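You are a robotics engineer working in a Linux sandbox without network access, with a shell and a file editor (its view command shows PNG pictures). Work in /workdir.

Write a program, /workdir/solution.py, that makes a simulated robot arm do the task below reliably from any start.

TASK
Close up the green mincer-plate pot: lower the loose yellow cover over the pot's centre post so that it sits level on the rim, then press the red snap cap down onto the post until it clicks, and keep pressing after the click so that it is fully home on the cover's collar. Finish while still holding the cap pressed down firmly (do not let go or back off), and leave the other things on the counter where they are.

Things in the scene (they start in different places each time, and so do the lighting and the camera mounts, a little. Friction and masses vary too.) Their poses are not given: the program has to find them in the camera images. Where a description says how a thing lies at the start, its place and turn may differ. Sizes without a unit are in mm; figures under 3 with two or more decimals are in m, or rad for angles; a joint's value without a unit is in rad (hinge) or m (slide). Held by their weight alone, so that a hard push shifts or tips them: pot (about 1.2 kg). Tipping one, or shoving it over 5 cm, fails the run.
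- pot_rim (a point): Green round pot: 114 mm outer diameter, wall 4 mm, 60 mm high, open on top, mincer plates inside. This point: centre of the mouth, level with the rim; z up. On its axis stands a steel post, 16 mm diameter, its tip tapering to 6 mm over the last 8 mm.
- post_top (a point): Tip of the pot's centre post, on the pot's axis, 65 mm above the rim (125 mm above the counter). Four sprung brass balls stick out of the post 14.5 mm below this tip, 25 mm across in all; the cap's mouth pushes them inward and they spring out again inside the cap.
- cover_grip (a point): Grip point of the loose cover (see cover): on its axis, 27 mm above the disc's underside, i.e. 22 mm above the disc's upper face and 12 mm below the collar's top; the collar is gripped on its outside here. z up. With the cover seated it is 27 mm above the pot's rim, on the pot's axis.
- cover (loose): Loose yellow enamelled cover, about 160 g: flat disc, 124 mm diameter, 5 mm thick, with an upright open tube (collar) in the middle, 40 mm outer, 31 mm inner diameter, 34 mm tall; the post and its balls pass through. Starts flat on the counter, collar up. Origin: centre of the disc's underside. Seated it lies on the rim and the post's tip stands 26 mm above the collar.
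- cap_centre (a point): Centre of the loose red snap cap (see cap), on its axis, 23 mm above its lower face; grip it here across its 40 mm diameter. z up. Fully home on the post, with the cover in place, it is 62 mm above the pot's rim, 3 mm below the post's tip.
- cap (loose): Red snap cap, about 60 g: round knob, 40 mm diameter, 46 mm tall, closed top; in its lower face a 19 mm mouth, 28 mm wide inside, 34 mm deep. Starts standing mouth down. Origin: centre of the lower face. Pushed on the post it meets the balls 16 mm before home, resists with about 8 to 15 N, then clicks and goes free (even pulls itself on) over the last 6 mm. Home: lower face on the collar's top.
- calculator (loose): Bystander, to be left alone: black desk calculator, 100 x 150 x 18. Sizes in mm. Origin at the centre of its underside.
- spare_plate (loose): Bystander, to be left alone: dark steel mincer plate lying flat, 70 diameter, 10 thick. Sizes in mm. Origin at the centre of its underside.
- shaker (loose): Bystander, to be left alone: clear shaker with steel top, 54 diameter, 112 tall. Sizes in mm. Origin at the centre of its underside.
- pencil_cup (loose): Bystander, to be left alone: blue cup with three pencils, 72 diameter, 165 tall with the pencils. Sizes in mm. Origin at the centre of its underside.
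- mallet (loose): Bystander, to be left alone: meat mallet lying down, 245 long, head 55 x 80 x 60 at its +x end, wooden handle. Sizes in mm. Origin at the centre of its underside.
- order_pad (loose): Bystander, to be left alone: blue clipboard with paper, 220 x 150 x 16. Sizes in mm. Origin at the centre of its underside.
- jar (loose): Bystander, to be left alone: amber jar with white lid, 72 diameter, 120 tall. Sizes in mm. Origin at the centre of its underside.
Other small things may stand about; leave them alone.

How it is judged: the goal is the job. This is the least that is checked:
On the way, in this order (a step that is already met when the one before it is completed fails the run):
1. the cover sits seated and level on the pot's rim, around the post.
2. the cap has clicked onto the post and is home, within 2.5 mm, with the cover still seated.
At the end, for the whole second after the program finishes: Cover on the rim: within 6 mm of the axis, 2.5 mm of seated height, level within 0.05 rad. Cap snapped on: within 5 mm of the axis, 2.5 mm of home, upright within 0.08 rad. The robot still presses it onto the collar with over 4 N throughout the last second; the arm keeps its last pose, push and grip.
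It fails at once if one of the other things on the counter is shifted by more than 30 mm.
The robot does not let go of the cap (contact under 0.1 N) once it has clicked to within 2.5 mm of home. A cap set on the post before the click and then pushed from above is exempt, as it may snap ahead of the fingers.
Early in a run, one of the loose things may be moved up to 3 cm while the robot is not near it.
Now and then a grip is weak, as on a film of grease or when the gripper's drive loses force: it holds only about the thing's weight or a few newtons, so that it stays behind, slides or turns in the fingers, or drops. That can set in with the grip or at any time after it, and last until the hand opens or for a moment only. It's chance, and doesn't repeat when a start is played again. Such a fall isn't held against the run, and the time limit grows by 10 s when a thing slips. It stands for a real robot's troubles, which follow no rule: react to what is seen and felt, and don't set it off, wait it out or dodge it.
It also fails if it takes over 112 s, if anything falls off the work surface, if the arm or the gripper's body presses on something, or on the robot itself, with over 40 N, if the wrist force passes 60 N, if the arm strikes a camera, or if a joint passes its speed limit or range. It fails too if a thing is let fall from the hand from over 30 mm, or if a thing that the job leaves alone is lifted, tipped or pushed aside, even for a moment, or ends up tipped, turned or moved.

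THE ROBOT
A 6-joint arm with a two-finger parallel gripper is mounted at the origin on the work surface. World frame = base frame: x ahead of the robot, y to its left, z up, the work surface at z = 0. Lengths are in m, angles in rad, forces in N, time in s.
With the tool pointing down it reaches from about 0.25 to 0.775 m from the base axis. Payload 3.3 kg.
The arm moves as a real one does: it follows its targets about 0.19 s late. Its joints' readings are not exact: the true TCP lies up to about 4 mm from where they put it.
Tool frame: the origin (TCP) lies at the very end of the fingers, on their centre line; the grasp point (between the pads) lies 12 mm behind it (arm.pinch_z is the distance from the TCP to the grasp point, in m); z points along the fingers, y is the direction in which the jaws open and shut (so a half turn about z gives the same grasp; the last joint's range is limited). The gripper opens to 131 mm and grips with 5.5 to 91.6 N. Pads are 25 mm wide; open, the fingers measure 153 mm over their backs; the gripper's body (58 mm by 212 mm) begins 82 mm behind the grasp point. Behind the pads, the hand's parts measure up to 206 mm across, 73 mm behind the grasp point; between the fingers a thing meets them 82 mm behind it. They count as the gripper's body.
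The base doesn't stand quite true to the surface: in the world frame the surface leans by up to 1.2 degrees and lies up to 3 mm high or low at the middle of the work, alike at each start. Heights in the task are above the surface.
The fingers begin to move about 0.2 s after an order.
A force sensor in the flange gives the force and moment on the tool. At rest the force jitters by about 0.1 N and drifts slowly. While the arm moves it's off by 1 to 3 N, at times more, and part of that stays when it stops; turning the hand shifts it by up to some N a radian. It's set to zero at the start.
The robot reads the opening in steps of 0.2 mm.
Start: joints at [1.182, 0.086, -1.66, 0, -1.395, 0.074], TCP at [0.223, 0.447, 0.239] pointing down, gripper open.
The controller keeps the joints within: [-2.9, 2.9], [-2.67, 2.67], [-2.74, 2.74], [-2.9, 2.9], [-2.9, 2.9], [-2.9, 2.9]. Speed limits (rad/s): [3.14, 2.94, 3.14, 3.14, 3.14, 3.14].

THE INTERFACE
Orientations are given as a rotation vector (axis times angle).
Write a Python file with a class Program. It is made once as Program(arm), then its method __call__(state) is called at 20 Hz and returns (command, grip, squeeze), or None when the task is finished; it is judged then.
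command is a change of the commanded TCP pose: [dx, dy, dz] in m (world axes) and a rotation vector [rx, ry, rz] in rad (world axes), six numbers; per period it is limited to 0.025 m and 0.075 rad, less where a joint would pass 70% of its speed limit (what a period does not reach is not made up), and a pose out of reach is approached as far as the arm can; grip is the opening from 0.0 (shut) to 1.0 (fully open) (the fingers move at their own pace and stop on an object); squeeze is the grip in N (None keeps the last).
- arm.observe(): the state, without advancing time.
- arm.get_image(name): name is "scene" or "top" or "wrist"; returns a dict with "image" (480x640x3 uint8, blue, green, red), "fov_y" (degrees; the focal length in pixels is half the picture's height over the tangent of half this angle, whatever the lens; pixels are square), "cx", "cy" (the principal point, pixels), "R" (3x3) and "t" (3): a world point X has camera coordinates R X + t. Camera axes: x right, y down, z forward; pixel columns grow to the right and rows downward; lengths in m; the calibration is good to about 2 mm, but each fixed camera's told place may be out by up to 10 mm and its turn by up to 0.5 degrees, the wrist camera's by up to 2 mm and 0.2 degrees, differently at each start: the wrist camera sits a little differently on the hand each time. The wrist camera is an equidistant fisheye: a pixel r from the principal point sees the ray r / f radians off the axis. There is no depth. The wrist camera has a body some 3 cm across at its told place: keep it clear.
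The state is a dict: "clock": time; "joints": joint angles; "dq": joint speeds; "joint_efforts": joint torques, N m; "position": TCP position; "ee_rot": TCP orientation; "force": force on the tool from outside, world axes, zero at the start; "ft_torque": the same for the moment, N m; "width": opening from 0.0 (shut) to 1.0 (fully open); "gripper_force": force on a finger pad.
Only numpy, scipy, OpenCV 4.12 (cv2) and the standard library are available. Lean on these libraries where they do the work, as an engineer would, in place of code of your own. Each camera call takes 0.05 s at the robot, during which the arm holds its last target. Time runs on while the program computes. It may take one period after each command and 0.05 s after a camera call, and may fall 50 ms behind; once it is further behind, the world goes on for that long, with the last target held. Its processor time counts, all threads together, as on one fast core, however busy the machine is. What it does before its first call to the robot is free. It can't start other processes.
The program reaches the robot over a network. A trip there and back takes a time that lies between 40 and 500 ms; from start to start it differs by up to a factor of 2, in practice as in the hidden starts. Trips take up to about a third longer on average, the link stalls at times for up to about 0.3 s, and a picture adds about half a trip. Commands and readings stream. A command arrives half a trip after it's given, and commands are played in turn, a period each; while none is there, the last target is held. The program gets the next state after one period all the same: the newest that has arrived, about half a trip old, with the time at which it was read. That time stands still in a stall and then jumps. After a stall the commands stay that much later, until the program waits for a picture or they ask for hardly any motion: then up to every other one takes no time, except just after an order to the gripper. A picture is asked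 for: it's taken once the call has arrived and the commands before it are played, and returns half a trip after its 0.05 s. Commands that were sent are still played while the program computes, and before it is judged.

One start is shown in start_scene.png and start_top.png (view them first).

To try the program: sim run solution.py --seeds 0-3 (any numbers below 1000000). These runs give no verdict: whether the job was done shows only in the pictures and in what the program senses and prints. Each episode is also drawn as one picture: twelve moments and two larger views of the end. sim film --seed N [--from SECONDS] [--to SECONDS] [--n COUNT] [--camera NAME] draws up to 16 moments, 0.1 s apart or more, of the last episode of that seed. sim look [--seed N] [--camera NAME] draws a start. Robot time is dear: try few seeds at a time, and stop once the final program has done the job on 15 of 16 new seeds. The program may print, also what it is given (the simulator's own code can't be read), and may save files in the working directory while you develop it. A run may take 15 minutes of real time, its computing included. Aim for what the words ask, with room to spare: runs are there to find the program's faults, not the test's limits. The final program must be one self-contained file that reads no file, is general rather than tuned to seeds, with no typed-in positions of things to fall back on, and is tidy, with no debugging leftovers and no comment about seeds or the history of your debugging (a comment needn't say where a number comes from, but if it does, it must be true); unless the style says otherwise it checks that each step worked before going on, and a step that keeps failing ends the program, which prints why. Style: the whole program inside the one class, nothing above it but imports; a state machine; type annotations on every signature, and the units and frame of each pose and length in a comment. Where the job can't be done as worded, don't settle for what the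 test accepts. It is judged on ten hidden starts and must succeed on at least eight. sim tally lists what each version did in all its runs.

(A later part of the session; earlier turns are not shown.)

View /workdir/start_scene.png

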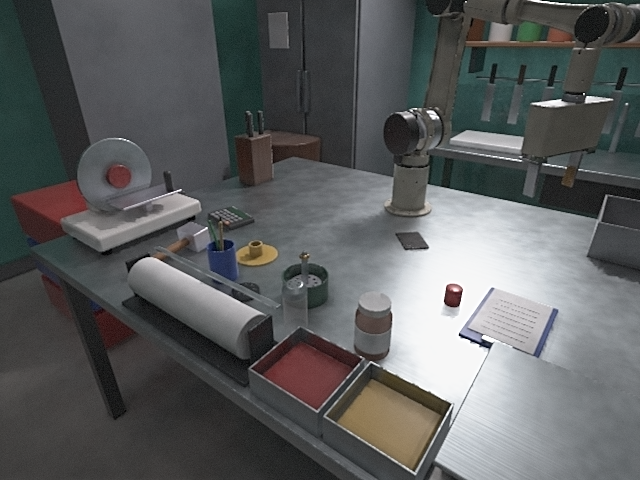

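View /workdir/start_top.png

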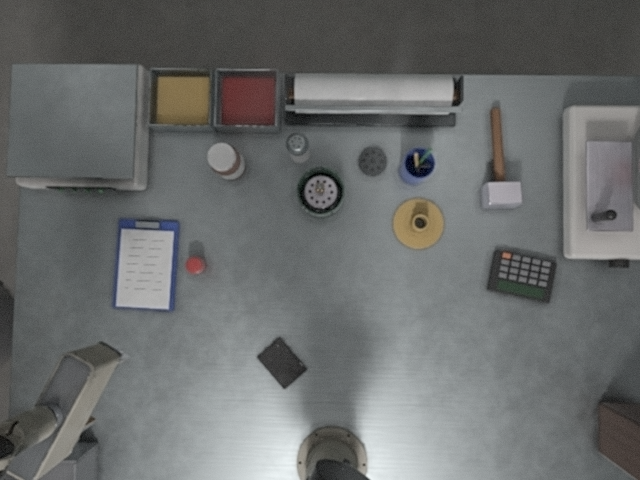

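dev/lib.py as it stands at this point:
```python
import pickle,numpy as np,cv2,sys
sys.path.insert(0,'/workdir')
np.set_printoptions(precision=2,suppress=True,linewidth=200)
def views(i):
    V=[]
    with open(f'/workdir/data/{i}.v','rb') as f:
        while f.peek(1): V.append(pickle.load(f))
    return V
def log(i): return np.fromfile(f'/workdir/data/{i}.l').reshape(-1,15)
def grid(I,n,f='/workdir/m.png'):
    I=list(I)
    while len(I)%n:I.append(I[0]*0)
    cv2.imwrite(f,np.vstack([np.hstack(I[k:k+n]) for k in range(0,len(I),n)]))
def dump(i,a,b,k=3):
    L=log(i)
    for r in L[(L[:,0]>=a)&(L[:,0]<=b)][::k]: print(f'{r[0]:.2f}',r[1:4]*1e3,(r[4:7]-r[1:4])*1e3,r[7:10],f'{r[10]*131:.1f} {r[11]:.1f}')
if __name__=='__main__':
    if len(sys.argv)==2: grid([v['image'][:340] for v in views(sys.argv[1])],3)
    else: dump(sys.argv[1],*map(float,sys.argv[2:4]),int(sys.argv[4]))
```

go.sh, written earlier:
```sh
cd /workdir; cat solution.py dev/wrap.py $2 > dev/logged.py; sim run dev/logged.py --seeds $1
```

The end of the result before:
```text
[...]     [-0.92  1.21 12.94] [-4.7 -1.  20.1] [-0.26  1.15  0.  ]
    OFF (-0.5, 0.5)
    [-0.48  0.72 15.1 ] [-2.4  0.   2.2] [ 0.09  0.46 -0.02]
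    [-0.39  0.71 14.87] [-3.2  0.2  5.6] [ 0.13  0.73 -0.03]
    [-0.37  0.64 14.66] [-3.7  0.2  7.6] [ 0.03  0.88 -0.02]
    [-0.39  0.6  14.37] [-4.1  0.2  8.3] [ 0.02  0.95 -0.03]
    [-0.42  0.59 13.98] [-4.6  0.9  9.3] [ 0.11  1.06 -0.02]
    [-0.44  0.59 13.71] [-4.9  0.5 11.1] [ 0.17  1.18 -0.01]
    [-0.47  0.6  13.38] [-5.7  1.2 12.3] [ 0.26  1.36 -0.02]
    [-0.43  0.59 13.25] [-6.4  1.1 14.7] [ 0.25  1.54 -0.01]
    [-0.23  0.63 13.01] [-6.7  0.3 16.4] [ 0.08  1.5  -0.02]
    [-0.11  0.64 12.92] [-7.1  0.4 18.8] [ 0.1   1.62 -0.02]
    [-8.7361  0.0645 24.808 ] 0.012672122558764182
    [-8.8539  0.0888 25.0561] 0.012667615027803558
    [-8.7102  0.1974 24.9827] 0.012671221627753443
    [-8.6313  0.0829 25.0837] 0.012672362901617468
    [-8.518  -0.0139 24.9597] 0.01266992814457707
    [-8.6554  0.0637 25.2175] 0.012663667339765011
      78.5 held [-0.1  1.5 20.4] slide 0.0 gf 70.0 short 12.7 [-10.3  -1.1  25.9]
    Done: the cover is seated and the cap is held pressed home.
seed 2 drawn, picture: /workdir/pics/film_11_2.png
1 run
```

```bash
cd /workdir; cat > dev/exp3.py <<'E'
    def state_press_cap(self):
        yield from self.move(self.tcp_for(self.POST_TIP - 0.007), speed=0.04)
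        yield from self.settle()
        rest = self.reading["force"]; m0 = self.reading["ft_torque"]; n = 0
        for k in range(320):
            f = self.reading["force"] - rest; d = self.reading["position"] - self.tcp_for(.099)
            if k % 4 == 0: print((d * 1e3).round(2), ((self.target - self.reading["position"]) * 1e3).round(1), f.round(1), (self.reading["ft_torque"] - m0).round(2))
            n += d[2] < .004 and f[2] > 12
            if n > 15: break
            yield np.r_[0, 0, -.05 * np.clip(0.00015 * ((50 if d[2] > .007 else 22) - np.linalg.norm(f)), -.001, .003), 0, 0, 0]
        for k in range(4):
            yield from self.wait(.5); print(self.reading["force"] - rest)
        self.track_held(self.picture("wrist"))
        return "done"
E
bash dev/go.sh 2 dev/exp3.py | sed '4,19d'
```

```text
seed 2: ran (57.69 s, 0.33 s of it while the program computed)
  peaks (forces smoothed over 0.04 s; joint_speed as a share of its limit): {'wrist_N': 49.76, 'joint_speed': 0.22}
  printed:
      32.0 held [-0.1  1.5 19.6] slide 1.2 gf 70.0 short -83.7 [-2.4 -1.1 -1.5]
      36.2 held [-0.1  1.5 20.5] slide 0.9 gf 70.0 short 51.8 [-1.3 -0.9 -0.7]
    [ 0.15  0.31 19.62] [-0.2 -0.3 -0.6] [0. 0. 0.] [0. 0. 0.]
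    [ 0.14  0.31 19.51] [-0.1 -0.3 -1.1] [ 0.2  0.1 -0.5] [ 0.02  0.   -0.  ]
    [ 0.18  0.17 19.26] [-0.2 -0.2 -1.5] [-0.1  0.1 -0.5] [0.01 0.   0.  ]
    [ 0.13  0.14 18.65] [-0.1 -0.1 -1.5] [-0.2  0.1 -0.7] [ 0.03  0.01 -0.01]
    [ 0.14  0.15 18.09] [-0.1 -0.1 -1.5] [-0.4  0.4 -0.5] [ 0.02 -0.   -0.  ]
    [ 0.14  0.15 17.55] [-0.1 -0.2 -1.5] [-0.2  0.5 -0.6] [ 0.01  0.   -0.  ]
    [ 0.14  0.15 16.86] [-0.1 -0.2 -1.5] [-0.2  1.  -0.9] [0.01 0.01 0.01]
    [ 0.14  0.14 16.25] [-0.1 -0.1 -1.4] [-0.4 -0.  -0.8] [ 0.03 -0.    0.  ]
    [ 0.13  0.15 15.67] [-0.1 -0.2 -1.5] [-0.2 -0.1 -1.4] [ 0.03  0.   -0.01]
    [ 0.19  0.16 15.15] [-0.2 -0.2 -1.6] [-0.9 -0.   0.4] [ 0.07  0.06 -0.  ]
    [ 0.29  0.19 14.83] [-0.3 -0.2 -1.8] [-1.9  0.7  4. ] [ 0.19  0.24 -0.01]
    [ 0.47  0.24 14.49] [-0.5 -0.2 -2.1] [-1.9  0.7  5.8] [0.36 0.34 0.01]
    [ 0.38  0.23 13.86] [-0.4 -0.2 -2.1] [-2.2  1.7  5.9] [0.46 0.44 0.02]
    [ 0.36  0.22 13.49] [-0.4 -0.2 -2.3] [-3.1  2.   8.5] [0.51 0.64 0.  ]
    [ 0.42  0.35 13.24] [-0.4 -0.3 -2.6] [-3.9  1.3 11.3] [ 0.25  0.79 -0.01]
    [ 0.51  0.42 13.07] [-0.5 -0.4 -3.1] [-4.6  1.5 14. ] [0.31 0.99 0.  ]
    [ 0.61  0.45 12.92] [-0.6 -0.4 -3.5] [-5.7  1.2 17.8] [0.29 1.21 0.  ]
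    [ 0.69  0.51 12.73] [-0.7 -0.5 -3.9] [-7.   2.9 20. ] [ 0.69  1.51 -0.01]
    [ 0.76  0.6  12.49] [-0.8 -0.6 -4.3] [-7.2  1.7 23.9] [0.53 1.66 0.01]
    [ 0.85  0.65 12.39] [-0.8 -0.6 -4.8] [-9.   2.  27.8] [0.49 1.96 0.  ]
    [ 0.91  0.67 12.3 ] [-0.9 -0.7 -5.3] [-10.5   1.7  31.9] [0.46 2.27 0.01]
    [ 0.99  0.72 12.08] [-1.  -0.7 -5.5] [-11.4   3.   33. ] [ 0.75  2.4  -0.03]
    [ 1.3   0.79 11.71] [-1.3 -0.8 -5.6] [-10.6   1.7  35.6] [ 0.5   2.26 -0.02]
    [ 1.41  0.8  11.65] [-1.4 -0.8 -5.9] [-11.    1.3  39.1] [ 0.36  2.44 -0.03]
    [ 1.52  0.83 11.62] [-1.5 -0.8 -6.1] [-11.7   0.7  41.4] [ 0.25  2.55 -0.02]
    [ 1.69  0.8  11.58] [-1.7 -0.8 -6.2] [-12.4   0.5  43.1] [ 0.32  2.62 -0.02]
    [ 1.79  0.8  11.55] [-1.8 -0.8 -6.3] [-12.7   0.6  44.7] [ 0.33  2.7  -0.03]
    [ 1.86  0.8  11.54] [-1.9 -0.8 -6.4] [-12.8   0.8  45.2] [ 0.32  2.74 -0.03]
    [ 1.92  0.79 11.52] [-1.9 -0.8 -6.5] [-12.9   0.6  46.1] [ 0.31  2.77 -0.03]
    [ 1.96  0.78 11.5 ] [-2.  -0.8 -6.5] [-12.7   0.6  46.8] [ 0.31  2.78 -0.02]
    [ 1.98  0.79 11.51] [-2.  -0.8 -6.6] [-12.8   0.8  46.8] [ 0.3   2.79 -0.02]
    [ 2.02  0.79 11.5 ] [-2.  -0.8 -6.6] [-12.9   0.7  47.3] [ 0.31  2.81 -0.02]
    [ 2.03  0.79 11.49] [-2.  -0.8 -6.6] [-12.8   0.7  47.6] [ 0.33  2.84 -0.02]
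    [ 2.05  0.77 11.48] [-2.1 -0.8 -6.6] [-13.1   0.5  47.7] [ 0.32  2.84 -0.02]
    [ 2.05  0.78 11.47] [-2.  -0.8 -6.6] [-13.    0.7  48. ] [ 0.3   2.86 -0.03]
    [ 2.06  0.78 11.48] [-2.1 -0.8 -6.6] [-13.2   0.8  48. ] [ 0.3   2.85 -0.03]
    [ 2.08  0.79 11.48] [-2.1 -0.8 -6.7] [-13.1   0.8  47.9] [ 0.31  2.85 -0.01]
    [ 2.08  0.79 11.49] [-2.1 -0.8 -6.7] [-13.3   0.8  48.1] [ 0.31  2.83 -0.02]
    [ 2.07  0.78 11.49] [-2.1 -0.8 -6.7] [-13.1   0.8  48.1] [ 0.31  2.85 -0.03]
    [ 2.06  0.78 11.47] [-2.1 -0.8 -6.7] [-13.2   0.7  48.1] [ 0.31  2.83 -0.01]
    [ 2.07  0.78 11.47] [-2.1 -0.8 -6.7] [-13.2   0.8  48.2] [ 0.31  2.85 -0.02]
    [ 2.06  0.78 11.47] [-2.1 -0.8 -6.7] [-13.2   0.7  48.4] [ 0.31  2.85 -0.01]
    [ 2.06  0.79 11.47] [-2.1 -0.8 -6.7] [-13.    0.7  48.1] [ 0.3   2.84 -0.04]
    [ 2.06  0.77 11.47] [-2.1 -0.8 -6.7] [-13.2   0.6  48.1] [ 0.31  2.85 -0.02]
    [ 2.07  0.79 11.48] [-2.1 -0.8 -6.7] [-13.1   0.7  48.3] [ 0.3   2.85 -0.02]
    [ 2.07  0.78 11.48] [-2.1 -0.8 -6.7] [-12.9   0.7  48.2] [ 0.32  2.84 -0.03]
    [ 2.07  0.78 11.48] [-2.1 -0.8 -6.7] [-13.2   0.7  48.1] [ 0.3   2.85 -0.02]
    [ 2.07  0.77 11.48] [-2.1 -0.8 -6.7] [-13.2   0.6  47.9] [ 0.3   2.85 -0.01]
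    [ 2.07  0.78 11.48] [-2.1 -0.8 -6.7] [-13.1   0.6  48.1] [ 0.3   2.84 -0.02]
    [ 2.06  0.78 11.48] [-2.1 -0.8 -6.7] [-13.3   0.4  48.2] [ 0.32  2.84 -0.02]
    [ 2.06  0.77 11.47] [-2.1 -0.8 -6.7] [-13.2   0.6  47.9] [ 0.29  2.86 -0.03]
    [ 2.07  0.78 11.48] [-2.1 -0.8 -6.7] [-13.1   0.6  48.2] [ 0.31  2.86 -0.02]
    [ 2.07  0.79 11.48] [-2.1 -0.8 -6.7] [-12.8   0.8  48.1] [ 0.3   2.86 -0.02]
    [ 2.07  0.78 11.47] [-2.1 -0.8 -6.7] [-13.1   0.6  48.3] [ 0.3   2.85 -0.02]
    [ 2.06  0.78 11.47] [-2.1 -0.8 -6.7] [-13.2   0.6  48.4] [ 0.31  2.85 -0.02]
    [ 2.07  0.77 11.48] [-2.1 -0.8 -6.7] [-13.1   0.8  48.2] [ 0.31  2.86 -0.02]
    [ 2.07  0.78 11.48] [-2.1 -0.8 -6.7] [-13.    0.6  48.1] [ 0.3   2.87 -0.01]
    [ 2.06  0.78 11.47] [-2.1 -0.8 -6.7] [-13.3   0.7  48.3] [ 0.3   2.86 -0.02]
    [ 2.07  0.78 11.48] [-2.1 -0.8 -6.7] [-13.1   0.7  48. ] [ 0.32  2.85 -0.02]
    [ 2.05  0.78 11.47] [-2.1 -0.8 -6.7] [-13.1   0.8  48.2] [ 0.3   2.85 -0.03]
    [ 2.08  0.78 11.48] [-2.1 -0.8 -6.7] [-12.9   0.9  48.2] [ 0.31  2.86 -0.  ]
    [ 2.06  0.78 11.48] [-2.1 -0.8 -6.7] [-12.9   0.7  48.1] [ 0.29  2.86 -0.02]
    [ 2.07  0.78 11.48] [-2.1 -0.8 -6.7] [-13.2   0.9  48.1] [ 0.32  2.83 -0.04]
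    [ 2.07  0.78 11.48] [-2.1 -0.8 -6.7] [-12.9   0.8  48.1] [ 0.3   2.84 -0.02]
    [ 2.05  0.78 11.46] [-2.1 -0.8 -6.7] [-13.    0.9  48.1] [ 0.31  2.85 -0.02]
    [ 2.07  0.77 11.48] [-2.1 -0.8 -6.8] [-13.    0.8  48.1] [ 0.31  2.86 -0.03]
    [ 2.06  0.78 11.47] [-2.1 -0.8 -6.7] [-13.    1.   48.2] [ 0.31  2.85 -0.02]
    [ 2.07  0.78 11.47] [-2.1 -0.8 -6.7] [-12.9   0.8  48.1] [ 0.32  2.85 -0.03]
    [ 2.07  0.78 11.47] [-2.1 -0.8 -6.8] [-13.1   0.7  48.2] [ 0.31  2.86 -0.02]
    [ 2.06  0.79 11.48] [-2.1 -0.8 -6.8] [-13.    0.8  48.3] [ 0.29  2.86 -0.01]
    [ 2.07  0.78 11.48] [-2.1 -0.8 -6.8] [-12.9   0.9  48.3] [ 0.29  2.85 -0.02]
    [ 2.07  0.78 11.48] [-2.1 -0.8 -6.8] [-12.8   0.9  48.2] [ 0.31  2.85 -0.02]
    [ 2.07  0.78 11.48] [-2.1 -0.8 -6.8] [-13.2   0.9  48.1] [ 0.31  2.85 -0.03]
    [ 2.07  0.77 11.48] [-2.1 -0.8 -6.8] [-12.8   1.1  48.1] [ 0.3   2.85 -0.03]
    [ 2.06  0.77 11.47] [-2.1 -0.8 -6.8] [-12.8   0.8  48.1] [ 0.29  2.84 -0.02]
    [ 2.07  0.78 11.47] [-2.1 -0.8 -6.8] [-12.8   0.8  48. ] [ 0.31  2.85 -0.02]
    [ 2.06  0.78 11.47] [-2.1 -0.8 -6.8] [-12.8   0.8  48.2] [ 0.31  2.85 -0.02]
    [ 2.07  0.79 11.48] [-2.1 -0.8 -6.8] [-13.    0.8  48.1] [ 0.31  2.84 -0.01]
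    [ 2.07  0.79 11.49] [-2.1 -0.8 -6.8] [-12.9   0.9  48. ] [ 0.31  2.86 -0.03]
    [ 2.07  0.78 11.48] [-2.1 -0.8 -6.8] [-12.9   0.8  48.2] [ 0.31  2.86 -0.02]
    [-12.8276   1.022   47.989 ]
    [-13.0355   1.067   48.0091]
    [-12.9282   0.9131  48.0972]
    [-12.983    0.8607  48.3888]
      56.3 held [-0.1  1.5 20.1] slide 0.5 gf 70.0 short 12.0 [-14.3  -0.7  48.5]
    Done: the cover is seated and the cap is held pressed home.
seed 2 drawn, picture: /workdir/pics/film_12_2.png
1 run
```

```bash
cd /workdir; cat > dev/exp4.py <<'E'
    def state_check_cover(self):
        nxt = yield from super().state_check_cover()
        pot = self.places["pot"]; self.opening = .034; self.held = np.array([0, self.jaw_centre, 0])
        yield from self.move(self.tcp_for(.15))
        for a in (0, .39, .785, 1.18):
            t = self.hand_turn(self.pot_yaw + a)
            yield from self.move(pot + .105 * self.UP - t.apply(self.held), t); yield from self.settle()
            o = []
            for sq in (5.5, 10, 20, 40, 80):
                self.opening, self.squeeze = 0, sq
                yield from self.wait(.9 if sq < 6 else .6); o.append((round(self.reading["width"] * 131, 1), round(self.reading["gripper_force"])))
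            print("SQUEEZE", a, o); self.picture("wrist")
            self.opening = .034; yield from self.wait(.5)
        yield from self.release()
        return nxt
    def state_press_cap(self):
        for depth, v in ((.009, .03), (.0065, .06)):
            yield from self.move(self.tcp_for(self.POST_TIP + 0.003), speed=0.04)
            yield from self.settle()
            rest = self.reading["force"]; z = self.tcp_for(.099 + depth)[2]; print("PUSH", depth, v)
            for k in range(36):
                f = self.reading["force"] - rest; d = self.reading["position"] - self.tcp_for(.099)
                if d[2] < .018: print(self.reading["clock"], (d * 1e3).round(2), f.round(1))
                yield np.r_[0, 0, -min(v * .05, self.target[2] - z), 0, 0, 0]
            if d[2] < .009: break
        self.track_held(self.picture("wrist"))
        return "done"
E
bash dev/go.sh 2 dev/exp4.py | sed '5,16d' | tee out.txt; python3 - <<'E'
import sys,re;sys.path.insert(0,'dev')
from lib import *
V=views(re.search(r'LOG (\d+)',open('out.txt').read())[1])
grid([cv2.resize(v['image'][y:y+100,295:395],None,fx=5,fy=5,interpolation=2) for v,y in zip(V[6:11],(100,230,230,230,230))],3)
E
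```

View /workdir/m.png

```text
seed 2: ran (67.27 s, 0.37 s of it while the program computed)
  peaks (forces smoothed over 0.04 s; joint_speed as a share of its limit): {'wrist_N': 36.63, 'joint_speed': 0.29}
  printed:
    LOG 5838220573
    SQUEEZE 0.39 [(20.1, 6), (19.8, 10), (19.2, 20), (18.5, 40), (17.4, 80)]
    SQUEEZE 0.785 [(21.4, 5), (20.9, 10), (20.1, 20), (19.0, 40), (17.6, 80)]
    SQUEEZE 1.18 [(22.5, 5), (22.0, 10), (21.2, 20), (20.1, 40), (18.7, 80)]
      stance cap [-0.099  0.     0.018] gap 51
      49.1 fit cap 1 [ 569.3 -245.    -2.5]
      stance cap [-0.106  0.     0.018] gap 51
      51.4 fit cap 2 [ 569.3 -244.8   -2. ]
      55.2 held [-0.1  1.5 19.7] slide 1.3 gf 70.0 short -83.6 [-2.5 -1.5 -0.4]
      59.4 held [-0.1  1.5 20.4] slide 0.6 gf 70.0 short 52.0 [-1.6 -1.3 -0.5]
    PUSH 0.009 0.03
    61.4917 [-0.33  0.05 16.99] [-3.6  1.3  4.4]
    61.5333 [-0.48  0.08 15.8 ] [-3.7  0.9  3. ]
    61.6 [-0.28  0.23 14.36] [-5.4  0.8  9.2]
    61.6333 [-0.13  0.26 13.71] [-5.7  1.  16.6]
    61.7 [ 0.01  0.29 13.16] [-8.6  1.1 24.7]
    61.7333 [ 0.1   0.3  13.09] [-8.6  0.6 25.5]
    61.7917 [ 0.54  0.37 12.92] [-8.3  0.8 25.8]
    61.8417 [ 0.73  0.43 12.85] [-8.6  1.  26.6]
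    61.8917 [ 0.78  0.44 12.81] [-8.5  1.4 27.4]
    61.95 [ 0.84  0.44 12.8 ] [-8.9  0.8 27.7]
    61.9833 [ 0.85  0.45 12.78] [-8.8  0.8 27.6]
    62.05 [ 0.88  0.45 12.77] [-8.8  0.8 27.8]
    62.1 [ 0.88  0.45 12.77] [-8.8  0.9 27.9]
    62.15 [ 0.9   0.45 12.78] [-8.7  0.8 28. ]
    62.1917 [ 0.9   0.45 12.78] [-8.7  0.9 28.1]
    62.2417 [ 0.9   0.45 12.76] [-8.8  0.9 27.9]
    62.2833 [ 0.91  0.45 12.77] [-8.8  0.9 27.9]
    62.35 [ 0.89  0.46 12.76] [-8.7  0.8 28. ]
    62.3917 [ 0.91  0.45 12.77] [-8.8  0.8 28.1]
    62.425 [ 0.91  0.46 12.77] [-8.7  0.9 28. ]
    62.5 [ 0.9   0.45 12.76] [-8.8  0.8 28. ]
    PUSH 0.0065 0.06
    64.45 [ 0.86  0.46 15.55] [-0.1  0.5  4.8]
    64.4833 [ 0.42  0.37 13.56] [-4.8  2.3 20.4]
    64.5417 [ 0.4   0.33 12.59] [-7.9 -0.3 34.1]
    64.6 [ 0.6   0.36 12.47] [-9.4 -0.9 32.5]
    64.65 [ 0.96  0.48 12.44] [-8.7  2.8 32.3]
    64.6833 [ 1.26  0.54 12.44] [-9.   1.1 33.8]
    64.7417 [ 1.46  0.58 12.42] [-9.5  1.3 34.9]
    64.7917 [ 1.52  0.6  12.42] [-9.6  1.4 35.3]
    64.85 [ 1.58  0.61 12.4 ] [-9.8  1.2 35.6]
    64.8833 [ 1.58  0.61 12.39] [-9.8  0.9 37.1]
    64.95 [ 1.61  0.62 12.38] [-9.9  0.8 37.1]
    64.9917 [ 1.6   0.61 12.38] [-9.9  1.3 36.9]
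    65.05 [ 1.6   0.61 12.37] [-10.    1.2  36.9]
    65.075 [ 1.6   0.6  12.37] [-9.7  1.1 36.7]
    65.15 [ 1.61  0.61 12.38] [-10.    1.1  37.1]
    65.1667 [ 1.6   0.62 12.37] [-9.8  0.9 37.2]
    65.2417 [ 1.61  0.61 12.39] [-9.6  1.3 36.9]
    65.275 [ 1.61  0.61 12.38] [-9.8  1.4 37.1]
    65.3333 [ 1.6   0.6  12.37] [-9.8  1.4 36.9]
    65.3917 [ 1.59  0.61 12.37] [-10.2   1.   36.8]
    65.4333 [ 1.61  0.61 12.37] [-10.2   1.3  37.2]
    65.5 [ 1.6   0.61 12.37] [-10.    1.1  36.7]
    65.5417 [ 1.61  0.62 12.38] [-10.    1.1  37. ]
    65.5833 [ 1.6   0.61 12.37] [-10.2   1.2  36.9]
      65.9 held [-0.1  1.5 20.2] slide 0.2 gf 70.0 short 12.6 [-11.5  -0.3  35.5]
    Done: the cover is seated and the cap is held pressed home.
seed 2 drawn, picture: /workdir/pics/film_13_2.png
1 run
```

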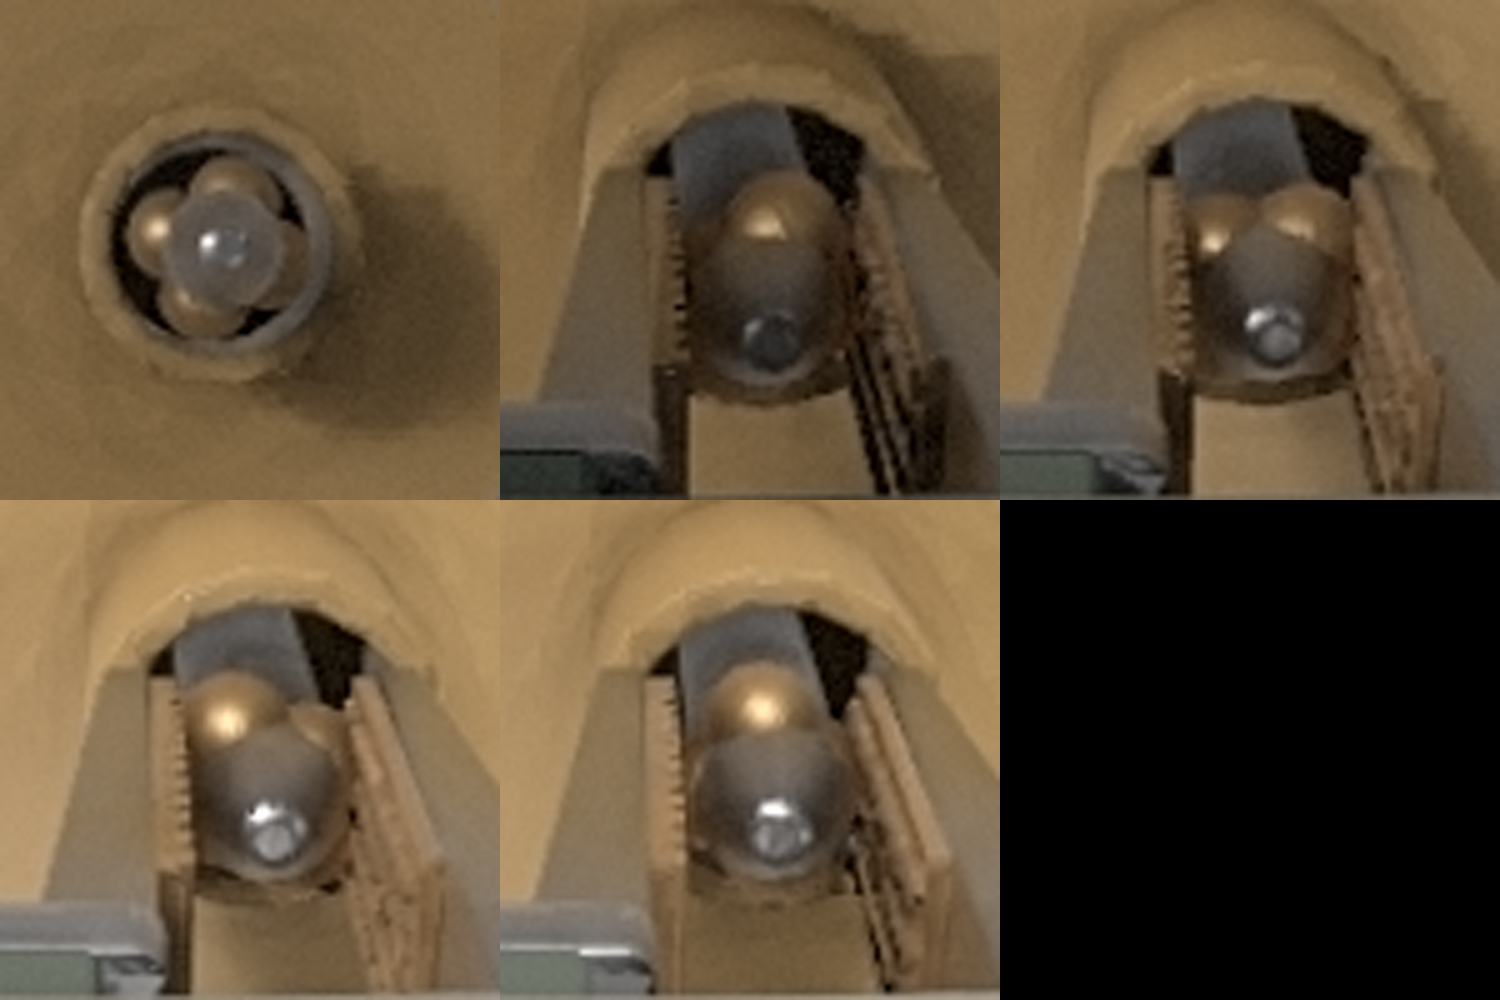

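```bash
cd /workdir; cat > dev/exp5.py <<'E'
    def state_press_cap(self):
        yield from self.move(self.tcp_for(self.POST_TIP - 0.007), speed=0.04)
        yield from self.settle()
        rest = self.reading["force"]; m0 = self.reading["ft_torque"]; level = self.turn
        home = self.places["pot"] + .099 * self.UP; amp = 0; ph = 0; through = False; n = 0
        for k in range(640):
            f = self.reading["force"] - rest
            d = self.reading["position"] + Rotation.from_rotvec(self.reading["ee_rot"]).apply(self.held) - home
            if k % 6 == 0: print(k, f"{amp:.2f} {ph:.1f}", (d * 1e3).round(2), f.round(1), (self.reading["ft_torque"] - m0).round(2))
            through |= d[2] < .0085
            if through: amp = max(0, amp - .008)
            elif k > 60: amp = min(.12 if k < 220 else .24, amp + .003); ph += .05
            turn = Rotation.from_rotvec([amp * np.cos(ph), amp * np.sin(ph), 0]) * level
            sink = np.clip(0.00015 * (25 - f[2]), -.004, .003 if not (through and amp) else 0)
            give = 0.00008 * (f[:2] - np.clip(f[:2], -2.5, 2.5))
            n += d[2] < .003 and f[2] > 15
            if n > 15: break
            yield np.r_[np.r_[give, -sink] * .05 + self.turn.apply(self.held) - turn.apply(self.held), (turn * self.turn.inv()).as_rotvec()]
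        for k in range(4):
            yield from self.wait(.5); print(self.reading["force"] - rest)
        self.track_held(self.picture("wrist"))
        raise self.Failed("experiment over")
E
bash dev/go.sh 2 dev/exp5.py | sed '5,19d'
```

```text
seed 2: ran (73.59 s, 0.37 s of it while the program computed)
  peaks (forces smoothed over 0.04 s; joint_speed as a share of its limit): {'wrist_N': 35.11, 'joint_speed': 0.22}
  printed:
    LOG 6197857549
      32.0 held [-0.1  1.5 19.9] slide 1.4 gf 70.0 short -84.3 [-2.5 -0.6 -0.9]
      36.3 held [-0.1  1.5 20.4] slide 0.5 gf 70.0 short 52.0 [-1.6 -1.1 -0.7]
    0 0.00 0.0 [ 0.2   0.17 19.68] [0. 0. 0.] [0. 0. 0.]
    6 0.00 0.0 [ 0.21  0.17 19.46] [ 0.1 -0.3 -0.6] [0. 0. 0.]
    12 0.00 0.0 [ 0.15  0.16 18.66] [-0.2  0.1 -0.7] [-0.01  0.01  0.  ]
    18 0.00 0.0 [ 0.15  0.15 17.74] [-0.4  0.7 -0.6] [-0.01  0.01  0.01]
    24 0.00 0.0 [ 0.16  0.15 16.87] [-0.1  0.9 -0.9] [0.   0.01 0.  ]
    30 0.00 0.0 [ 0.14  0.15 15.94] [-0.1 -0.2 -1.2] [ 0.   -0.02 -0.01]
    36 0.00 0.0 [ 0.22  0.18 15.18] [-0.9 -0.1  0.6] [0.03 0.08 0.  ]
    42 0.00 0.0 [ 0.41  0.23 14.73] [-2.5  0.6  5.5] [ 0.27  0.35 -0.  ]
    48 0.00 0.0 [ 0.44  0.26 13.96] [-2.3  1.7  6.5] [0.46 0.47 0.  ]
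    54 0.00 0.0 [ 0.32  0.4  13.44] [-3.5  1.5  8.8] [0.34 0.71 0.01]
    60 0.00 0.0 [ 0.41  0.46 13.1 ] [-4.7  1.7 13.5] [0.37 1.02 0.01]
    66 0.01 0.2 [ 0.47  0.52 12.87] [-5.7  1.9 16.8] [0.44 1.28 0.02]
    72 0.03 0.5 [ 0.28  1.29 12.36] [-2.6 -0.8 30.2] [0.04 0.6  0.02]
    78 0.05 0.9 [ 0.76  1.48 12.07] [-8.7 -1.2 32.5] [-0.08  1.85  0.03]
    84 0.07 1.2 [ 0.66  1.51 12.08] [-7.8 -1.  31.3] [-0.01  1.72  0.04]
    90 0.09 1.5 [ 0.6   1.55 12.35] [-5.2 -1.8 32.2] [-0.28  1.61  0.08]
    96 0.11 1.8 [ 0.46  1.23 12.29] [-5.9  2.8 29.7] [ 0.72  1.64 -0.06]
    102 0.12 2.1 [ 0.28  1.03 12.43] [-5.1  2.2 28.9] [ 0.52  1.64 -0.07]
    108 0.12 2.3 [ 0.38  0.84 12.59] [-6.9  1.4 23.6] [ 0.1   2.   -0.08]
    114 0.12 2.6 [ 0.61  0.62 12.6 ] [-3.5  3.1 32. ] [ 0.12  1.46 -0.09]
    120 0.12 2.9 [ 0.65  0.57 12.49] [-2.5  3.2 30.6] [ 0.02  1.17 -0.1 ]
    126 0.12 3.2 [ 0.6   0.53 12.49] [-3.9  2.8 28.2] [-0.05  1.18 -0.11]
    132 0.12 3.5 [ 0.57  0.81 12.4 ] [-4.5  3.3 25.3] [ 0.15  0.91 -0.09]
    138 0.12 3.8 [ 0.45  0.61 12.34] [-5.2  3.3 22.8] [ 0.02  0.82 -0.13]
    144 0.12 4.1 [ 0.28  1.2  12.22] [-3.7  0.9 21. ] [-0.5   0.61 -0.1 ]
    150 0.12 4.4 [ 0.24  1.44 12.21] [-4.  -0.7 19.9] [-0.67  0.51 -0.1 ]
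    156 0.12 4.7 [ 0.15  1.73 11.98] [-3.9 -0.5 19.5] [-0.42  0.53 -0.08]
    162 0.12 5.0 [ 0.21  1.9  11.83] [-4.  -0.8 20.3] [-0.21  0.48 -0.02]
    168 0.12 5.3 [ 0.02  1.83 11.45] [-3.1 -0.1 29.3] [-0.14 -0.05 -0.03]
    174 0.12 5.6 [ 0.    1.71 11.66] [-4.3 -0.7 17.7] [-0.16  0.47  0.  ]
    180 0.12 5.9 [-0.03  1.84 11.75] [-3.3 -1.1 19. ] [0.08 0.49 0.03]
    186 0.12 6.2 [-0.    1.78 11.75] [-4.7 -0.9 20.8] [0.2  0.57 0.07]
    192 0.12 6.5 [ 0.07  1.66 11.79] [-4.7 -1.7 23.4] [0.2  0.7  0.08]
    198 0.12 6.8 [ 0.01  1.67 11.86] [-5.2 -0.9 26.4] [0.23 1.01 0.13]
    204 0.12 7.1 [ 0.09  1.61 11.92] [-4.3 -0.9 28.3] [0.6  1.13 0.13]
    210 0.12 7.4 [ 0.28  1.25 12.08] [-3.2  1.6 28.5] [1.02 1.11 0.05]
    216 0.12 7.7 [ 0.1   1.11 12.12] [-3.7  1.9 27.9] [0.85 1.22 0.05]
    222 0.13 8.0 [ 0.14  0.93 12.36] [-3.3  1.9 28.7] [ 0.64  1.27 -0.04]
    228 0.14 8.3 [-0.09  0.73 12.46] [-3.6  2.  28.4] [ 0.37  1.33 -0.02]
    234 0.16 8.6 [ 0.12  0.81 12.6 ] [-1.2  2.5 28.1] [ 0.3   1.06 -0.1 ]
    240 0.18 8.9 [ 0.48  0.77 13.07] [-5.7 -0.4 16.5] [-0.33  1.75 -0.09]
    246 0.20 9.2 [ 0.24  0.63 12.54] [-1.3  3.3 30.2] [ 0.02  1.04 -0.09]
    252 0.22 9.6 [ 0.22  0.47 12.38] [-3.   2.6 30.4] [-0.53  1.04 -0.14]
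    258 0.23 9.9 [ 0.32  0.28 12.24] [-2.2  2.4 26. ] [-0.59  0.62 -0.12]
    264 0.24 10.2 [ 0.31  0.4  12.16] [-2.8  3.7 23.1] [-0.43  0.47 -0.14]
    270 0.24 10.5 [ 0.1   0.62 11.84] [-2.2 -0.3 20.7] [-0.95  0.04 -0.11]
    276 0.24 10.8 [ 0.15  1.06 11.81] [-1.7 -2.7 15.8] [-1.34 -0.27 -0.2 ]
    282 0.24 11.1 [ 0.14  1.42 11.62] [-1.4 -2.6 17.3] [-1.13 -0.25 -0.22]
    288 0.24 11.4 [ 0.08  1.76 11.29] [-4.  -2.1 17.2] [-0.69 -0.17 -0.14]
    294 0.24 11.7 [-0.18  1.83 10.43] [-3.6 -0.1 28.1] [ 0.18 -0.96  0.02]
    300 0.24 12.0 [-0.22  1.82 10.93] [-3.3 -1.3 15.6] [ 0.05 -0.14  0.02]
    306 0.24 12.3 [-0.19  1.91 10.82] [-3.6 -0.1 18. ] [0.38 0.02 0.1 ]
    312 0.24 12.6 [-0.01  2.04 10.96] [-4.9 -0.4 22.8] [0.81 0.32 0.2 ]
    318 0.24 12.9 [ 0.1   2.4  11.09] [-4.6  0.4 26.9] [1.27 0.58 0.22]
    324 0.24 13.2 [ 0.    2.5  11.13] [-4.8 -3.  28.5] [0.63 0.93 0.19]
    330 0.24 13.5 [-0.32  2.2  11.4 ] [-4.   0.9 30.7] [1.72 1.51 0.24]
    336 0.24 13.8 [-0.33  2.02 11.68] [-3.2  3.2 31.8] [ 2.03  1.54 -0.  ]
    342 0.24 14.1 [-0.68  1.55 11.94] [-3.1  2.1 32.4] [ 1.42  1.87 -0.02]
    348 0.24 14.4 [-0.66  1.25 12.25] [-1.1  2.8 33.1] [ 1.07  1.85 -0.1 ]
    354 0.24 14.7 [-0.59  0.85 12.51] [-1.7  2.3 32.7] [ 0.56  1.85 -0.12]
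    360 0.24 15.0 [-0.3   0.89 13.07] [-2.4  1.5 24.3] [ 0.08  1.48 -0.1 ]
    366 0.24 15.3 [-0.4   0.58 12.53] [ 0.6  6.3 31.8] [ 0.07  1.33 -0.19]
    372 0.24 15.6 [-0.28  0.51 12.54] [-1.1  4.1 29.5] [-0.39  1.17 -0.14]
    378 0.24 15.9 [-0.06  0.36 12.51] [-0.5  4.1 29.1] [-0.36  0.81 -0.14]
    384 0.24 16.2 [ 0.05  0.35 12.44] [-1.5  5.7 24.4] [-0.19  0.3  -0.06]
    390 0.24 16.5 [ 0.1   0.34 12.25] [-2.7  3.8 22. ] [-0.4   0.12 -0.03]
    396 0.24 16.8 [-0.09  0.88 12.04] [ 1.2 -6.4 17.8] [-2.26 -0.78 -0.17]
    402 0.24 17.1 [ 0.04  1.04 11.97] [-0.9 -3.8 15.6] [-1.46 -0.53 -0.19]
    408 0.24 17.4 [ 0.05  1.46 11.67] [-0.8 -2.9 16.3] [-1.16 -0.49 -0.2 ]
    414 0.24 17.7 [ 0.01  1.8  11.36] [-2.2 -1.7 18.4] [-0.73 -0.33 -0.16]
    420 0.24 18.0 [-0.23  1.83 10.5 ] [-2.4  0.2 27. ] [ 0.03 -1.06 -0.01]
    426 0.24 18.3 [-0.31  1.86 10.93] [-2.5  0.4 16.9] [ 0.09 -0.26  0.01]
    432 0.24 18.6 [-0.26  1.92 10.87] [-3.7 -0.8 18.3] [ 0.33 -0.11  0.07]
    438 0.24 18.9 [-0.11  2.03 10.97] [-4.7 -1.  24.2] [0.75 0.15 0.15]
    444 0.24 19.2 [-0.02  2.18 11.08] [-5.8 -0.1 27.6] [1.16 0.45 0.25]
    450 0.24 19.5 [-0.17  2.51 11.09] [-3.3 -2.3 28.8] [0.69 0.79 0.24]
    456 0.24 19.8 [-0.44  2.15 11.43] [-2.7  2.1 30.2] [2.08 1.23 0.13]
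    462 0.24 20.1 [-0.46  1.82 11.76] [-3.4  1.1 32.7] [1.83 1.55 0.03]
    468 0.24 20.4 [-0.7   1.59 11.9 ] [-1.7  1.8 32.7] [1.39 1.64 0.  ]
    474 0.24 20.7 [-0.77  1.2  12.1 ] [-1.7  1.5 33.1] [ 0.92  1.78 -0.05]
    480 0.24 21.0 [-0.72  0.73 12.36] [-1.2  1.4 32.6] [ 0.41  1.69 -0.02]
    486 0.24 21.3 [-0.54  0.72 12.87] [ 1.   4.  32.4] [ 0.22  1.27 -0.15]
    492 0.24 21.6 [-0.46  0.64 12.48] [-0.4  4.5 34.1] [-0.08  1.2  -0.2 ]
    498 0.24 21.9 [-0.26  0.47 12.54] [-0.1  3.3 27.6] [-0.38  0.94 -0.09]
    504 0.24 22.2 [-0.14  0.46 12.51] [-0.4  2.9 28. ] [-0.59  0.63 -0.12]
    510 0.24 22.5 [-0.05  0.31 12.45] [-0.4  2.2 24.6] [-0.63  0.18 -0.06]
    516 0.24 22.8 [ 0.07  0.51 12.24] [-0.7  1.2 20.8] [-0.82 -0.07 -0.06]
    522 0.24 23.1 [-0.2   0.91 12.04] [ 1.8 -6.4 16.2] [-2.03 -0.85 -0.12]
    528 0.24 23.4 [-0.05  1.26 11.94] [-0.1 -2.9 13.9] [-1.33 -0.61 -0.15]
    534 0.24 23.7 [-0.05  1.62 11.67] [-0.3 -2.  15.6] [-1.08 -0.57 -0.19]
    540 0.24 24.0 [-0.1   1.98 11.31] [-1.9 -1.9 16.7] [-0.59 -0.38 -0.12]
    546 0.24 24.3 [-0.24  1.94 10.49] [-3.6 -0.3 24.2] [-0.09 -0.65 -0.06]
    552 0.24 24.6 [-0.4   2.02 10.93] [-3.3 -0.2 16.2] [ 0.19 -0.27  0.03]
    558 0.24 24.9 [-0.32  2.08 10.88] [-2.4  0.3 18.2] [ 0.6  -0.18  0.09]
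    564 0.24 25.2 [-0.21  2.17 10.95] [-3.9 -0.4 24.8] [0.86 0.18 0.18]
    570 0.24 25.5 [-0.09  2.51 11.04] [-3.8 -1.1 27.1] [1.3  0.37 0.17]
    576 0.24 25.8 [-0.23  2.76 11.14] [-4.1 -0.5 28.8] [1.05 0.81 0.17]
    582 0.24 26.1 [-0.47  2.32 11.43] [-4.   0.5 31.1] [1.56 1.36 0.21]
    588 0.24 26.4 [-0.45  2.14 11.69] [-1.5  2.4 33.1] [ 1.92  1.39 -0.06]
    594 0.24 26.7 [-0.78  1.7  11.93] [-2.1  1.7 33.1] [ 1.48  1.69 -0.04]
    600 0.24 27.0 [-0.82  1.3  12.13] [-0.7  2.  33.8] [ 0.92  1.85 -0.05]
    606 0.24 27.3 [-0.76  0.93 12.32] [ 1.   2.  32.1] [ 0.5   1.52 -0.09]
    612 0.24 27.6 [-0.55  0.86 12.74] [ 0.2  3.3 31.9] [ 0.2   1.32 -0.18]
    618 0.24 27.9 [-0.49  0.75 12.46] [ 1.4  5.7 31.5] [ 0.18  1.15 -0.23]
    624 0.24 28.2 [-0.48  0.64 12.49] [-0.6  7.  29.5] [ 0.09  0.94 -0.2 ]
    630 0.24 28.5 [-0.19  0.52 12.51] [-0.9  5.6 26.1] [-0.15  0.45 -0.06]
    636 0.24 28.8 [-0.05  0.53 12.5 ] [-1.2  2.1 24.7] [-0.62  0.21 -0.02]
    [ 2.1903 -3.7095 12.3486]
    [ 0.5303 -4.1244 16.6487]
    [ 0.6052 -4.0264 16.7595]
    [ 0.6263 -4.191  16.6388]
      72.2 held [-5.4 -6.6 59.8] slide 39.8 gf 70.0 short -28.5 [-0.7 -5.8 17.3]
    Stopped in press_cap: experiment over.
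seed 2 drawn, picture: /workdir/pics/film_14_2.png
1 run
```

```bash
cd /workdir; cat > dev/exp6.py <<'E'
    def state_press_cap(self):
        yield from self.move(self.tcp_for(self.POST_TIP - 0.007), speed=0.04)
        yield from self.settle()
        rest = self.reading["force"]; m0 = self.reading["ft_torque"]; level = self.turn
        piv = self.held * [0, 0, 1]
        home = self.tcp_for(.099) + level.apply(piv); amp = 0; ph = 0; tw = 0; through = False; n = 0
        for k in range(480):
            f = self.reading["force"] - rest
            d = self.reading["position"] + Rotation.from_rotvec(self.reading["ee_rot"]).apply(piv) - home
            if k % 5 == 0: print(k, f"{amp:.2f} {.7*np.sin(tw):.2f}", (d * 1e3).round(2), f.round(1), (self.reading["ft_torque"] - m0).round(2))
            through |= d[2] < .0075
            if through: amp = max(0, amp - .008)
            else:
                tw += .06 * (k > 30)
                if k > 260: amp = min(.2, amp + .002); ph += .03
            turn = Rotation.from_rotvec([amp * np.cos(ph), amp * np.sin(ph), 0]) * Rotation.from_rotvec([0, 0, .7 * np.sin(tw)]) * level
            sink = np.clip(0.00015 * ((22 if through else 42) - f[2]), -.004, .003 if not (through and amp) else 0)
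            give = 0.00008 * (f[:2] - np.clip(f[:2], -4, 4))
            n += d[2] < .003 and f[2] > 15
            if n > 15: break
            yield np.r_[np.r_[give, -sink] * .05 + self.turn.apply(piv) - turn.apply(piv), (turn * self.turn.inv()).as_rotvec()]
        for k in range(4):
            yield from self.wait(.5); print(self.reading["force"] - rest)
        self.track_held(self.picture("wrist"))
        raise self.Failed("experiment over")
E
bash dev/go.sh 2 dev/exp6.py | sed '5,19d'
```

```text
seed 2: ran (65.53 s, 0.38 s of it while the program computed)
  peaks (forces smoothed over 0.04 s; joint_speed as a share of its limit): {'wrist_N': 50.62, 'joint_speed': 0.31}
  printed:
    LOG 6311831739
      32.0 held [-0.1  1.4 19.7] slide 1.3 gf 70.0 short -83.7 [-2.5 -1.1 -1.5]
      36.2 held [-0.1  1.4 20.2] slide 0.5 gf 70.0 short 52.2 [-1.3 -0.9 -0.7]
    0 0.00 0.00 [ 0.18  0.16 19.71] [0. 0. 0.] [0. 0. 0.]
    5 0.00 0.00 [ 0.21  0.18 19.53] [-0.2  0.  -0.1] [ 0.   -0.01 -0.01]
    10 0.00 0.00 [ 0.17  0.17 18.94] [-0.7 -0.2 -0.2] [ 0.02 -0.02  0.  ]
    15 0.00 0.00 [ 0.15  0.17 18.24] [-0.6  0.4 -0.4] [ 0.   -0.02 -0.  ]
    20 0.00 0.00 [ 0.15  0.17 17.44] [-0.6  0.7 -0.2] [ 0.   -0.01 -0.02]
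    25 0.00 0.00 [ 0.15  0.17 16.71] [-0.5  1.  -0.6] [-0.   -0.01 -0.01]
    30 0.00 0.00 [ 0.16  0.18 15.97] [-0.9  0.  -0.4] [ 0.01 -0.01  0.01]
    35 0.00 0.17 [ 0.26  0.19 15.43] [-1.1 -0.2  1.7] [ 0.07  0.1  -0.01]
    40 0.00 0.36 [ 0.52  0.26 14.96] [-2.2  1.6  3.8] [ 0.33  0.17 -0.01]
    45 0.00 0.52 [ 0.46  0.25 14.28] [-0.3 -0.   4.5] [0.23 0.2  0.02]
    50 0.00 0.64 [ 0.68  0.28 13.87] [-0.3  1.2  6.1] [ 0.1   0.24 -0.01]
    55 0.00 0.69 [ 0.89  0.32 13.62] [-1.7  1.2 10.9] [-0.01  0.35 -0.05]
    60 0.00 0.69 [ 1.13  0.35 13.38] [-2.2  1.3 14.1] [-0.06  0.57 -0.02]
    65 0.00 0.62 [ 1.32  0.37 13.2 ] [-2.7 -0.7 18.7] [-0.26  0.78 -0.  ]
    70 0.00 0.50 [ 1.41  0.33 12.95] [-4.8 -0.2 22.2] [-0.2   1.12  0.04]
    75 0.00 0.34 [ 1.39  0.21 12.68] [-5.8  1.  26. ] [0.1  1.4  0.04]
    80 0.00 0.14 [ 1.28  0.26 12.46] [-9.9  2.2 32.9] [0.27 2.22 0.06]
    85 0.00 -0.07 [ 1.42  0.48 12.3 ] [-10.    1.8  31.7] [0.54 2.06 0.01]
    90 0.00 -0.27 [ 1.62  0.72 12.21] [-9.1  1.5 36.9] [0.41 2.13 0.02]
    95 0.00 -0.45 [ 1.66  1.   12.11] [-11.1   3.7  36.8] [1.2  2.36 0.07]
    100 0.00 -0.59 [ 1.83  1.13 11.97] [-10.5   3.5  38.9] [0.82 2.06 0.07]
    105 0.00 -0.67 [ 2.11  1.41 11.9 ] [-10.6   4.9  40.1] [1.1  1.75 0.08]
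    110 0.00 -0.70 [ 2.34  1.57 11.92] [-8.4  6.7 41.4] [ 1.23  1.77 -0.01]
    115 0.00 -0.66 [ 2.36  1.59 11.89] [-9.5  5.7 40.8] [ 1.19  1.82 -0.  ]
    120 0.00 -0.57 [ 2.35  1.59 11.89] [-10.1   6.2  42.6] [ 1.24  1.8  -0.02]
    125 0.00 -0.42 [ 2.25  1.65 11.71] [-11.3   5.   41.1] [ 1.09  2.05 -0.  ]
    130 0.00 -0.24 [ 2.13  1.58 11.62] [-13.5   1.9  44.2] [ 0.56  2.23 -0.08]
    135 0.00 -0.03 [ 2.05  1.51 11.54] [-10.7   3.2  43.5] [ 0.53  2.03 -0.09]
    140 0.00 0.18 [ 2.02  1.3  11.49] [-10.2   1.6  45.2] [ 0.24  1.68 -0.06]
    145 0.00 0.37 [ 2.02  0.86 11.43] [-10.6  -1.3  47. ] [-0.45  2.   -0.04]
    150 0.00 0.53 [ 2.03  0.69 11.37] [-6.2 -0.2 42.9] [-0.27  1.21  0.04]
    155 0.00 0.64 [ 1.97  0.43 11.31] [-6.  -3.3 44.6] [-0.83  1.25 -0.04]
    160 0.00 0.70 [ 2.13  0.29 11.32] [-5.9 -4.6 42.2] [-1.19  0.81 -0.05]
    165 0.00 0.69 [ 2.26  0.1  11.37] [-3.9 -4.1 44.8] [-1.19  0.71 -0.03]
    170 0.00 0.62 [ 2.28  0.05 11.38] [-4.1 -2.7 43. ] [-1.03  0.7   0.02]
    175 0.00 0.49 [ 2.3   0.09 11.37] [-3.2 -1.8 43.1] [-0.69  0.74 -0.06]
    180 0.00 0.33 [ 2.23  0.06 11.35] [-5.4 -4.  42.7] [-1.17  1.23 -0.03]
    185 0.00 0.13 [ 2.21  0.11 11.34] [-7.4 -0.5 42.3] [-0.23  1.49  0.05]
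    190 0.00 -0.08 [ 2.1   0.12 11.24] [-7.5  1.5 44.4] [ 0.19  1.59 -0.01]
    195 0.00 -0.28 [ 1.96  0.23 11.18] [-9.4  3.9 45. ] [0.78 2.02 0.02]
    200 0.00 -0.46 [ 1.86  0.56 11.12] [-10.8   5.9  48.3] [1.1  2.01 0.07]
    205 0.00 -0.59 [ 1.87  0.91 11.21] [-8.1  5.  45.1] [1.54 1.84 0.05]
    210 0.00 -0.68 [ 1.84  1.22 11.27] [-8.1  7.1 45.5] [ 1.62  1.55 -0.01]
    215 0.00 -0.70 [ 1.83  1.42 11.33] [-9.7  7.6 45.7] [ 1.54  1.41 -0.  ]
    220 0.00 -0.66 [ 1.95  1.49 11.59] [-6.3  6.6 43.8] [1.37 0.9  0.02]
    225 0.00 -0.56 [ 1.96  1.48 11.67] [-6.2  5.5 40.9] [ 1.1   1.11 -0.07]
    230 0.00 -0.41 [ 1.93  1.64 11.65] [-6.1  6.8 42.7] [ 1.66  1.02 -0.02]
    235 0.00 -0.22 [ 1.81  1.62 11.69] [-8.9  2.1 44.1] [ 0.23  1.42 -0.07]
    240 0.00 -0.02 [ 1.7   1.6  11.66] [-5.4  1.6 41. ] [0.23 0.8  0.  ]
    245 0.00 0.19 [ 1.6   1.45 11.6 ] [-6.1 -0.6 42. ] [-0.21  1.01 -0.06]
    250 0.00 0.38 [ 1.54  1.11 11.57] [-5.3 -2.8 40.1] [-0.85  0.89 -0.09]
    255 0.00 0.54 [ 1.59  0.84 11.62] [-3.1 -4.3 42.4] [-1.07  0.53 -0.04]
    260 0.00 0.65 [ 1.64  0.69 11.67] [-3.1 -4.2 42.9] [-1.26  0.41 -0.06]
    265 0.01 0.70 [ 1.71  0.53 11.7 ] [-0.9 -3.6 40.2] [-1.2   0.15 -0.03]
    270 0.02 0.69 [ 1.83  0.4  11.76] [ 0.7 -5.4 43.5] [-1.35 -0.2  -0.06]
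    275 0.03 0.61 [ 1.77  0.11 11.59] [ 2.1 -5.3 43.5] [-1.34 -0.63 -0.05]
    280 0.04 0.49 [ 1.74  0.11 11.44] [ 1.2 -4.1 40. ] [-1.43 -0.3  -0.08]
    285 0.05 0.32 [ 1.84  0.54 12.08] [ 1.  -4.1 35.1] [-1.14  0.02  0.05]
    290 0.06 0.12 [ 1.77  0.62 11.92] [ 0.7 -3.6 35.7] [-0.88  0.1   0.01]
    295 0.07 -0.09 [ 1.4   0.68 11.93] [-3.9 -3.7 39.8] [-0.53  0.58  0.08]
    300 0.08 -0.29 [ 1.46  1.15 11.94] [-1.6 -2.9 41.8] [-0.43  0.61  0.03]
    305 0.09 -0.47 [ 1.1   1.39 11.74] [-1.4 -1.8 40.3] [-0.09  0.7   0.12]
    310 0.10 -0.60 [ 1.2   1.55 11.73] [-3.2  1.8 41.1] [ 0.69  0.92 -0.01]
    315 0.11 -0.68 [ 1.3   1.65 11.76] [-4.4  4.3 45.2] [ 0.79  1.04 -0.03]
    320 0.12 -0.70 [ 1.36  1.88 11.74] [-3.6  3.3 44.7] [ 0.87  1.13 -0.06]
    325 0.13 -0.65 [ 1.02  1.67 11.67] [-4.5  3.3 44.1] [ 0.73  1.24 -0.07]
    330 0.14 -0.55 [ 1.37  1.77 11.76] [-2.2  4.1 43.8] [ 0.73  1.   -0.14]
    335 0.15 -0.40 [ 1.33  1.9  11.86] [-1.6  7.9 42. ] [ 0.81  0.97 -0.15]
    340 0.16 -0.21 [ 1.13  1.61 11.74] [-1.7  5.6 43.8] [ 0.36  1.   -0.07]
    345 0.17 -0.01 [ 1.45  1.44 12.3 ] [-7.1  1.9 36.5] [-0.16  1.59 -0.19]
    350 0.18 0.20 [ 0.93  0.86 12.25] [-0.8  3.5 40.2] [-0.28  0.84 -0.2 ]
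    355 0.19 0.39 [ 0.98  0.19 11.54] [-0.5 -0.7 39. ] [-1.42  0.78 -0.13]
    360 0.20 0.54 [ 1.1  -0.17 11.25] [-1.2  1.  43.7] [-1.28  0.7  -0.11]
    365 0.20 0.65 [ 1.3  -0.75 11.19] [ 0.4 -0.1 40.2] [-1.87  0.45 -0.04]
    370 0.20 0.70 [ 1.69 -0.88 11.54] [-0.9  1.4 42.4] [-1.72  0.32 -0.06]
    375 0.20 0.68 [ 1.87 -1.06 11.55] [ 0.7 -0.4 41.3] [-2.38 -0.17 -0.  ]
    380 0.20 0.61 [ 2.11 -1.03 11.64] [ 0.6 -1.6 39.6] [-2.33 -0.16 -0.06]
    385 0.20 0.48 [ 2.19 -0.97 11.57] [-0.5 -1.7 39.9] [-2.53 -0.46 -0.1 ]
    390 0.20 0.31 [ 2.27 -0.64 11.58] [-1.1 -3.  40. ] [-2.58 -0.53 -0.15]
    395 0.20 0.11 [ 2.07 -0.09 11.51] [-0.1 -7.5 37.4] [-3.19 -0.7  -0.27]
    400 0.20 -0.10 [ 2.03  0.26 11.31] [-3.2 -6.2 36.6] [-2.7  -0.71 -0.22]
    405 0.20 -0.30 [ 1.84  0.78 10.99] [-3.1 -4.7 34.7] [-2.23 -0.54 -0.25]
    410 0.20 -0.48 [ 1.68  1.42 10.7 ] [-5.1 -3.9 36.2] [-1.82 -0.39 -0.2 ]
    415 0.20 -0.61 [ 1.75  1.8  10.47] [-5.7 -1.4 37.8] [-1.22 -0.46 -0.18]
    420 0.20 -0.68 [ 1.75  2.24 10.32] [-8.6 -3.  37.1] [-1.18 -0.44 -0.22]
    425 0.20 -0.70 [ 1.89  2.67 10.31] [-8.8 -1.4 36.9] [-0.64 -0.23 -0.15]
    430 0.20 -0.65 [ 1.99  2.85 10.12] [-9.1 -1.3 41.1] [-0.19 -0.6  -0.03]
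    435 0.20 -0.55 [1.52 2.75 9.04] [-0.6  2.8 33.9] [ 0.57 -1.49 -0.09]
    440 0.20 -0.39 [1.55 3.   9.29] [-4.4  1.5 29. ] [ 0.48 -1.04  0.  ]
    445 0.20 -0.20 [ 1.78  2.76 10.31] [-9.2  0.3 38.2] [ 0.64 -0.36  0.11]
    450 0.20 0.01 [ 1.98  2.4  10.3 ] [-5.8 -1.5 38.3] [ 0.48 -0.15  0.02]
    455 0.20 0.21 [ 1.85  2.06 10.08] [-5.3 -1.  41.1] [ 0.77 -0.3   0.03]
    460 0.20 0.40 [1.68 1.87 9.8 ] [-7.3 -3.3 42.2] [ 0.81 -0.16  0.08]
    465 0.20 0.55 [1.71 1.73 9.5 ] [-2.3 -3.5 41. ] [ 0.91 -0.43 -0.01]
    470 0.18 0.60 [-5.35  1.93  1.81] [-0.9  1.5 -0.4] [-0.05 -0.01 -0.03]
    475 0.14 0.60 [-5.41  1.82  1.84] [-0.1 -0.5 -0.9] [-0.58  0.33  0.  ]
    [  0.8669   0.7351 -14.8893]
    [  0.3443   0.3758 -14.766 ]
    [  0.5004   0.4541 -14.561 ]
    [  0.6272   0.5063 -14.563 ]
      64.2 held [-2.4  3.7 53.5] slide 33.3 gf 69.9 short -28.5 [ -0.4  -1.3 -14.4]
    Stopped in press_cap: experiment over.
seed 2 drawn, picture: /workdir/pics/film_15_2.png
1 run
```

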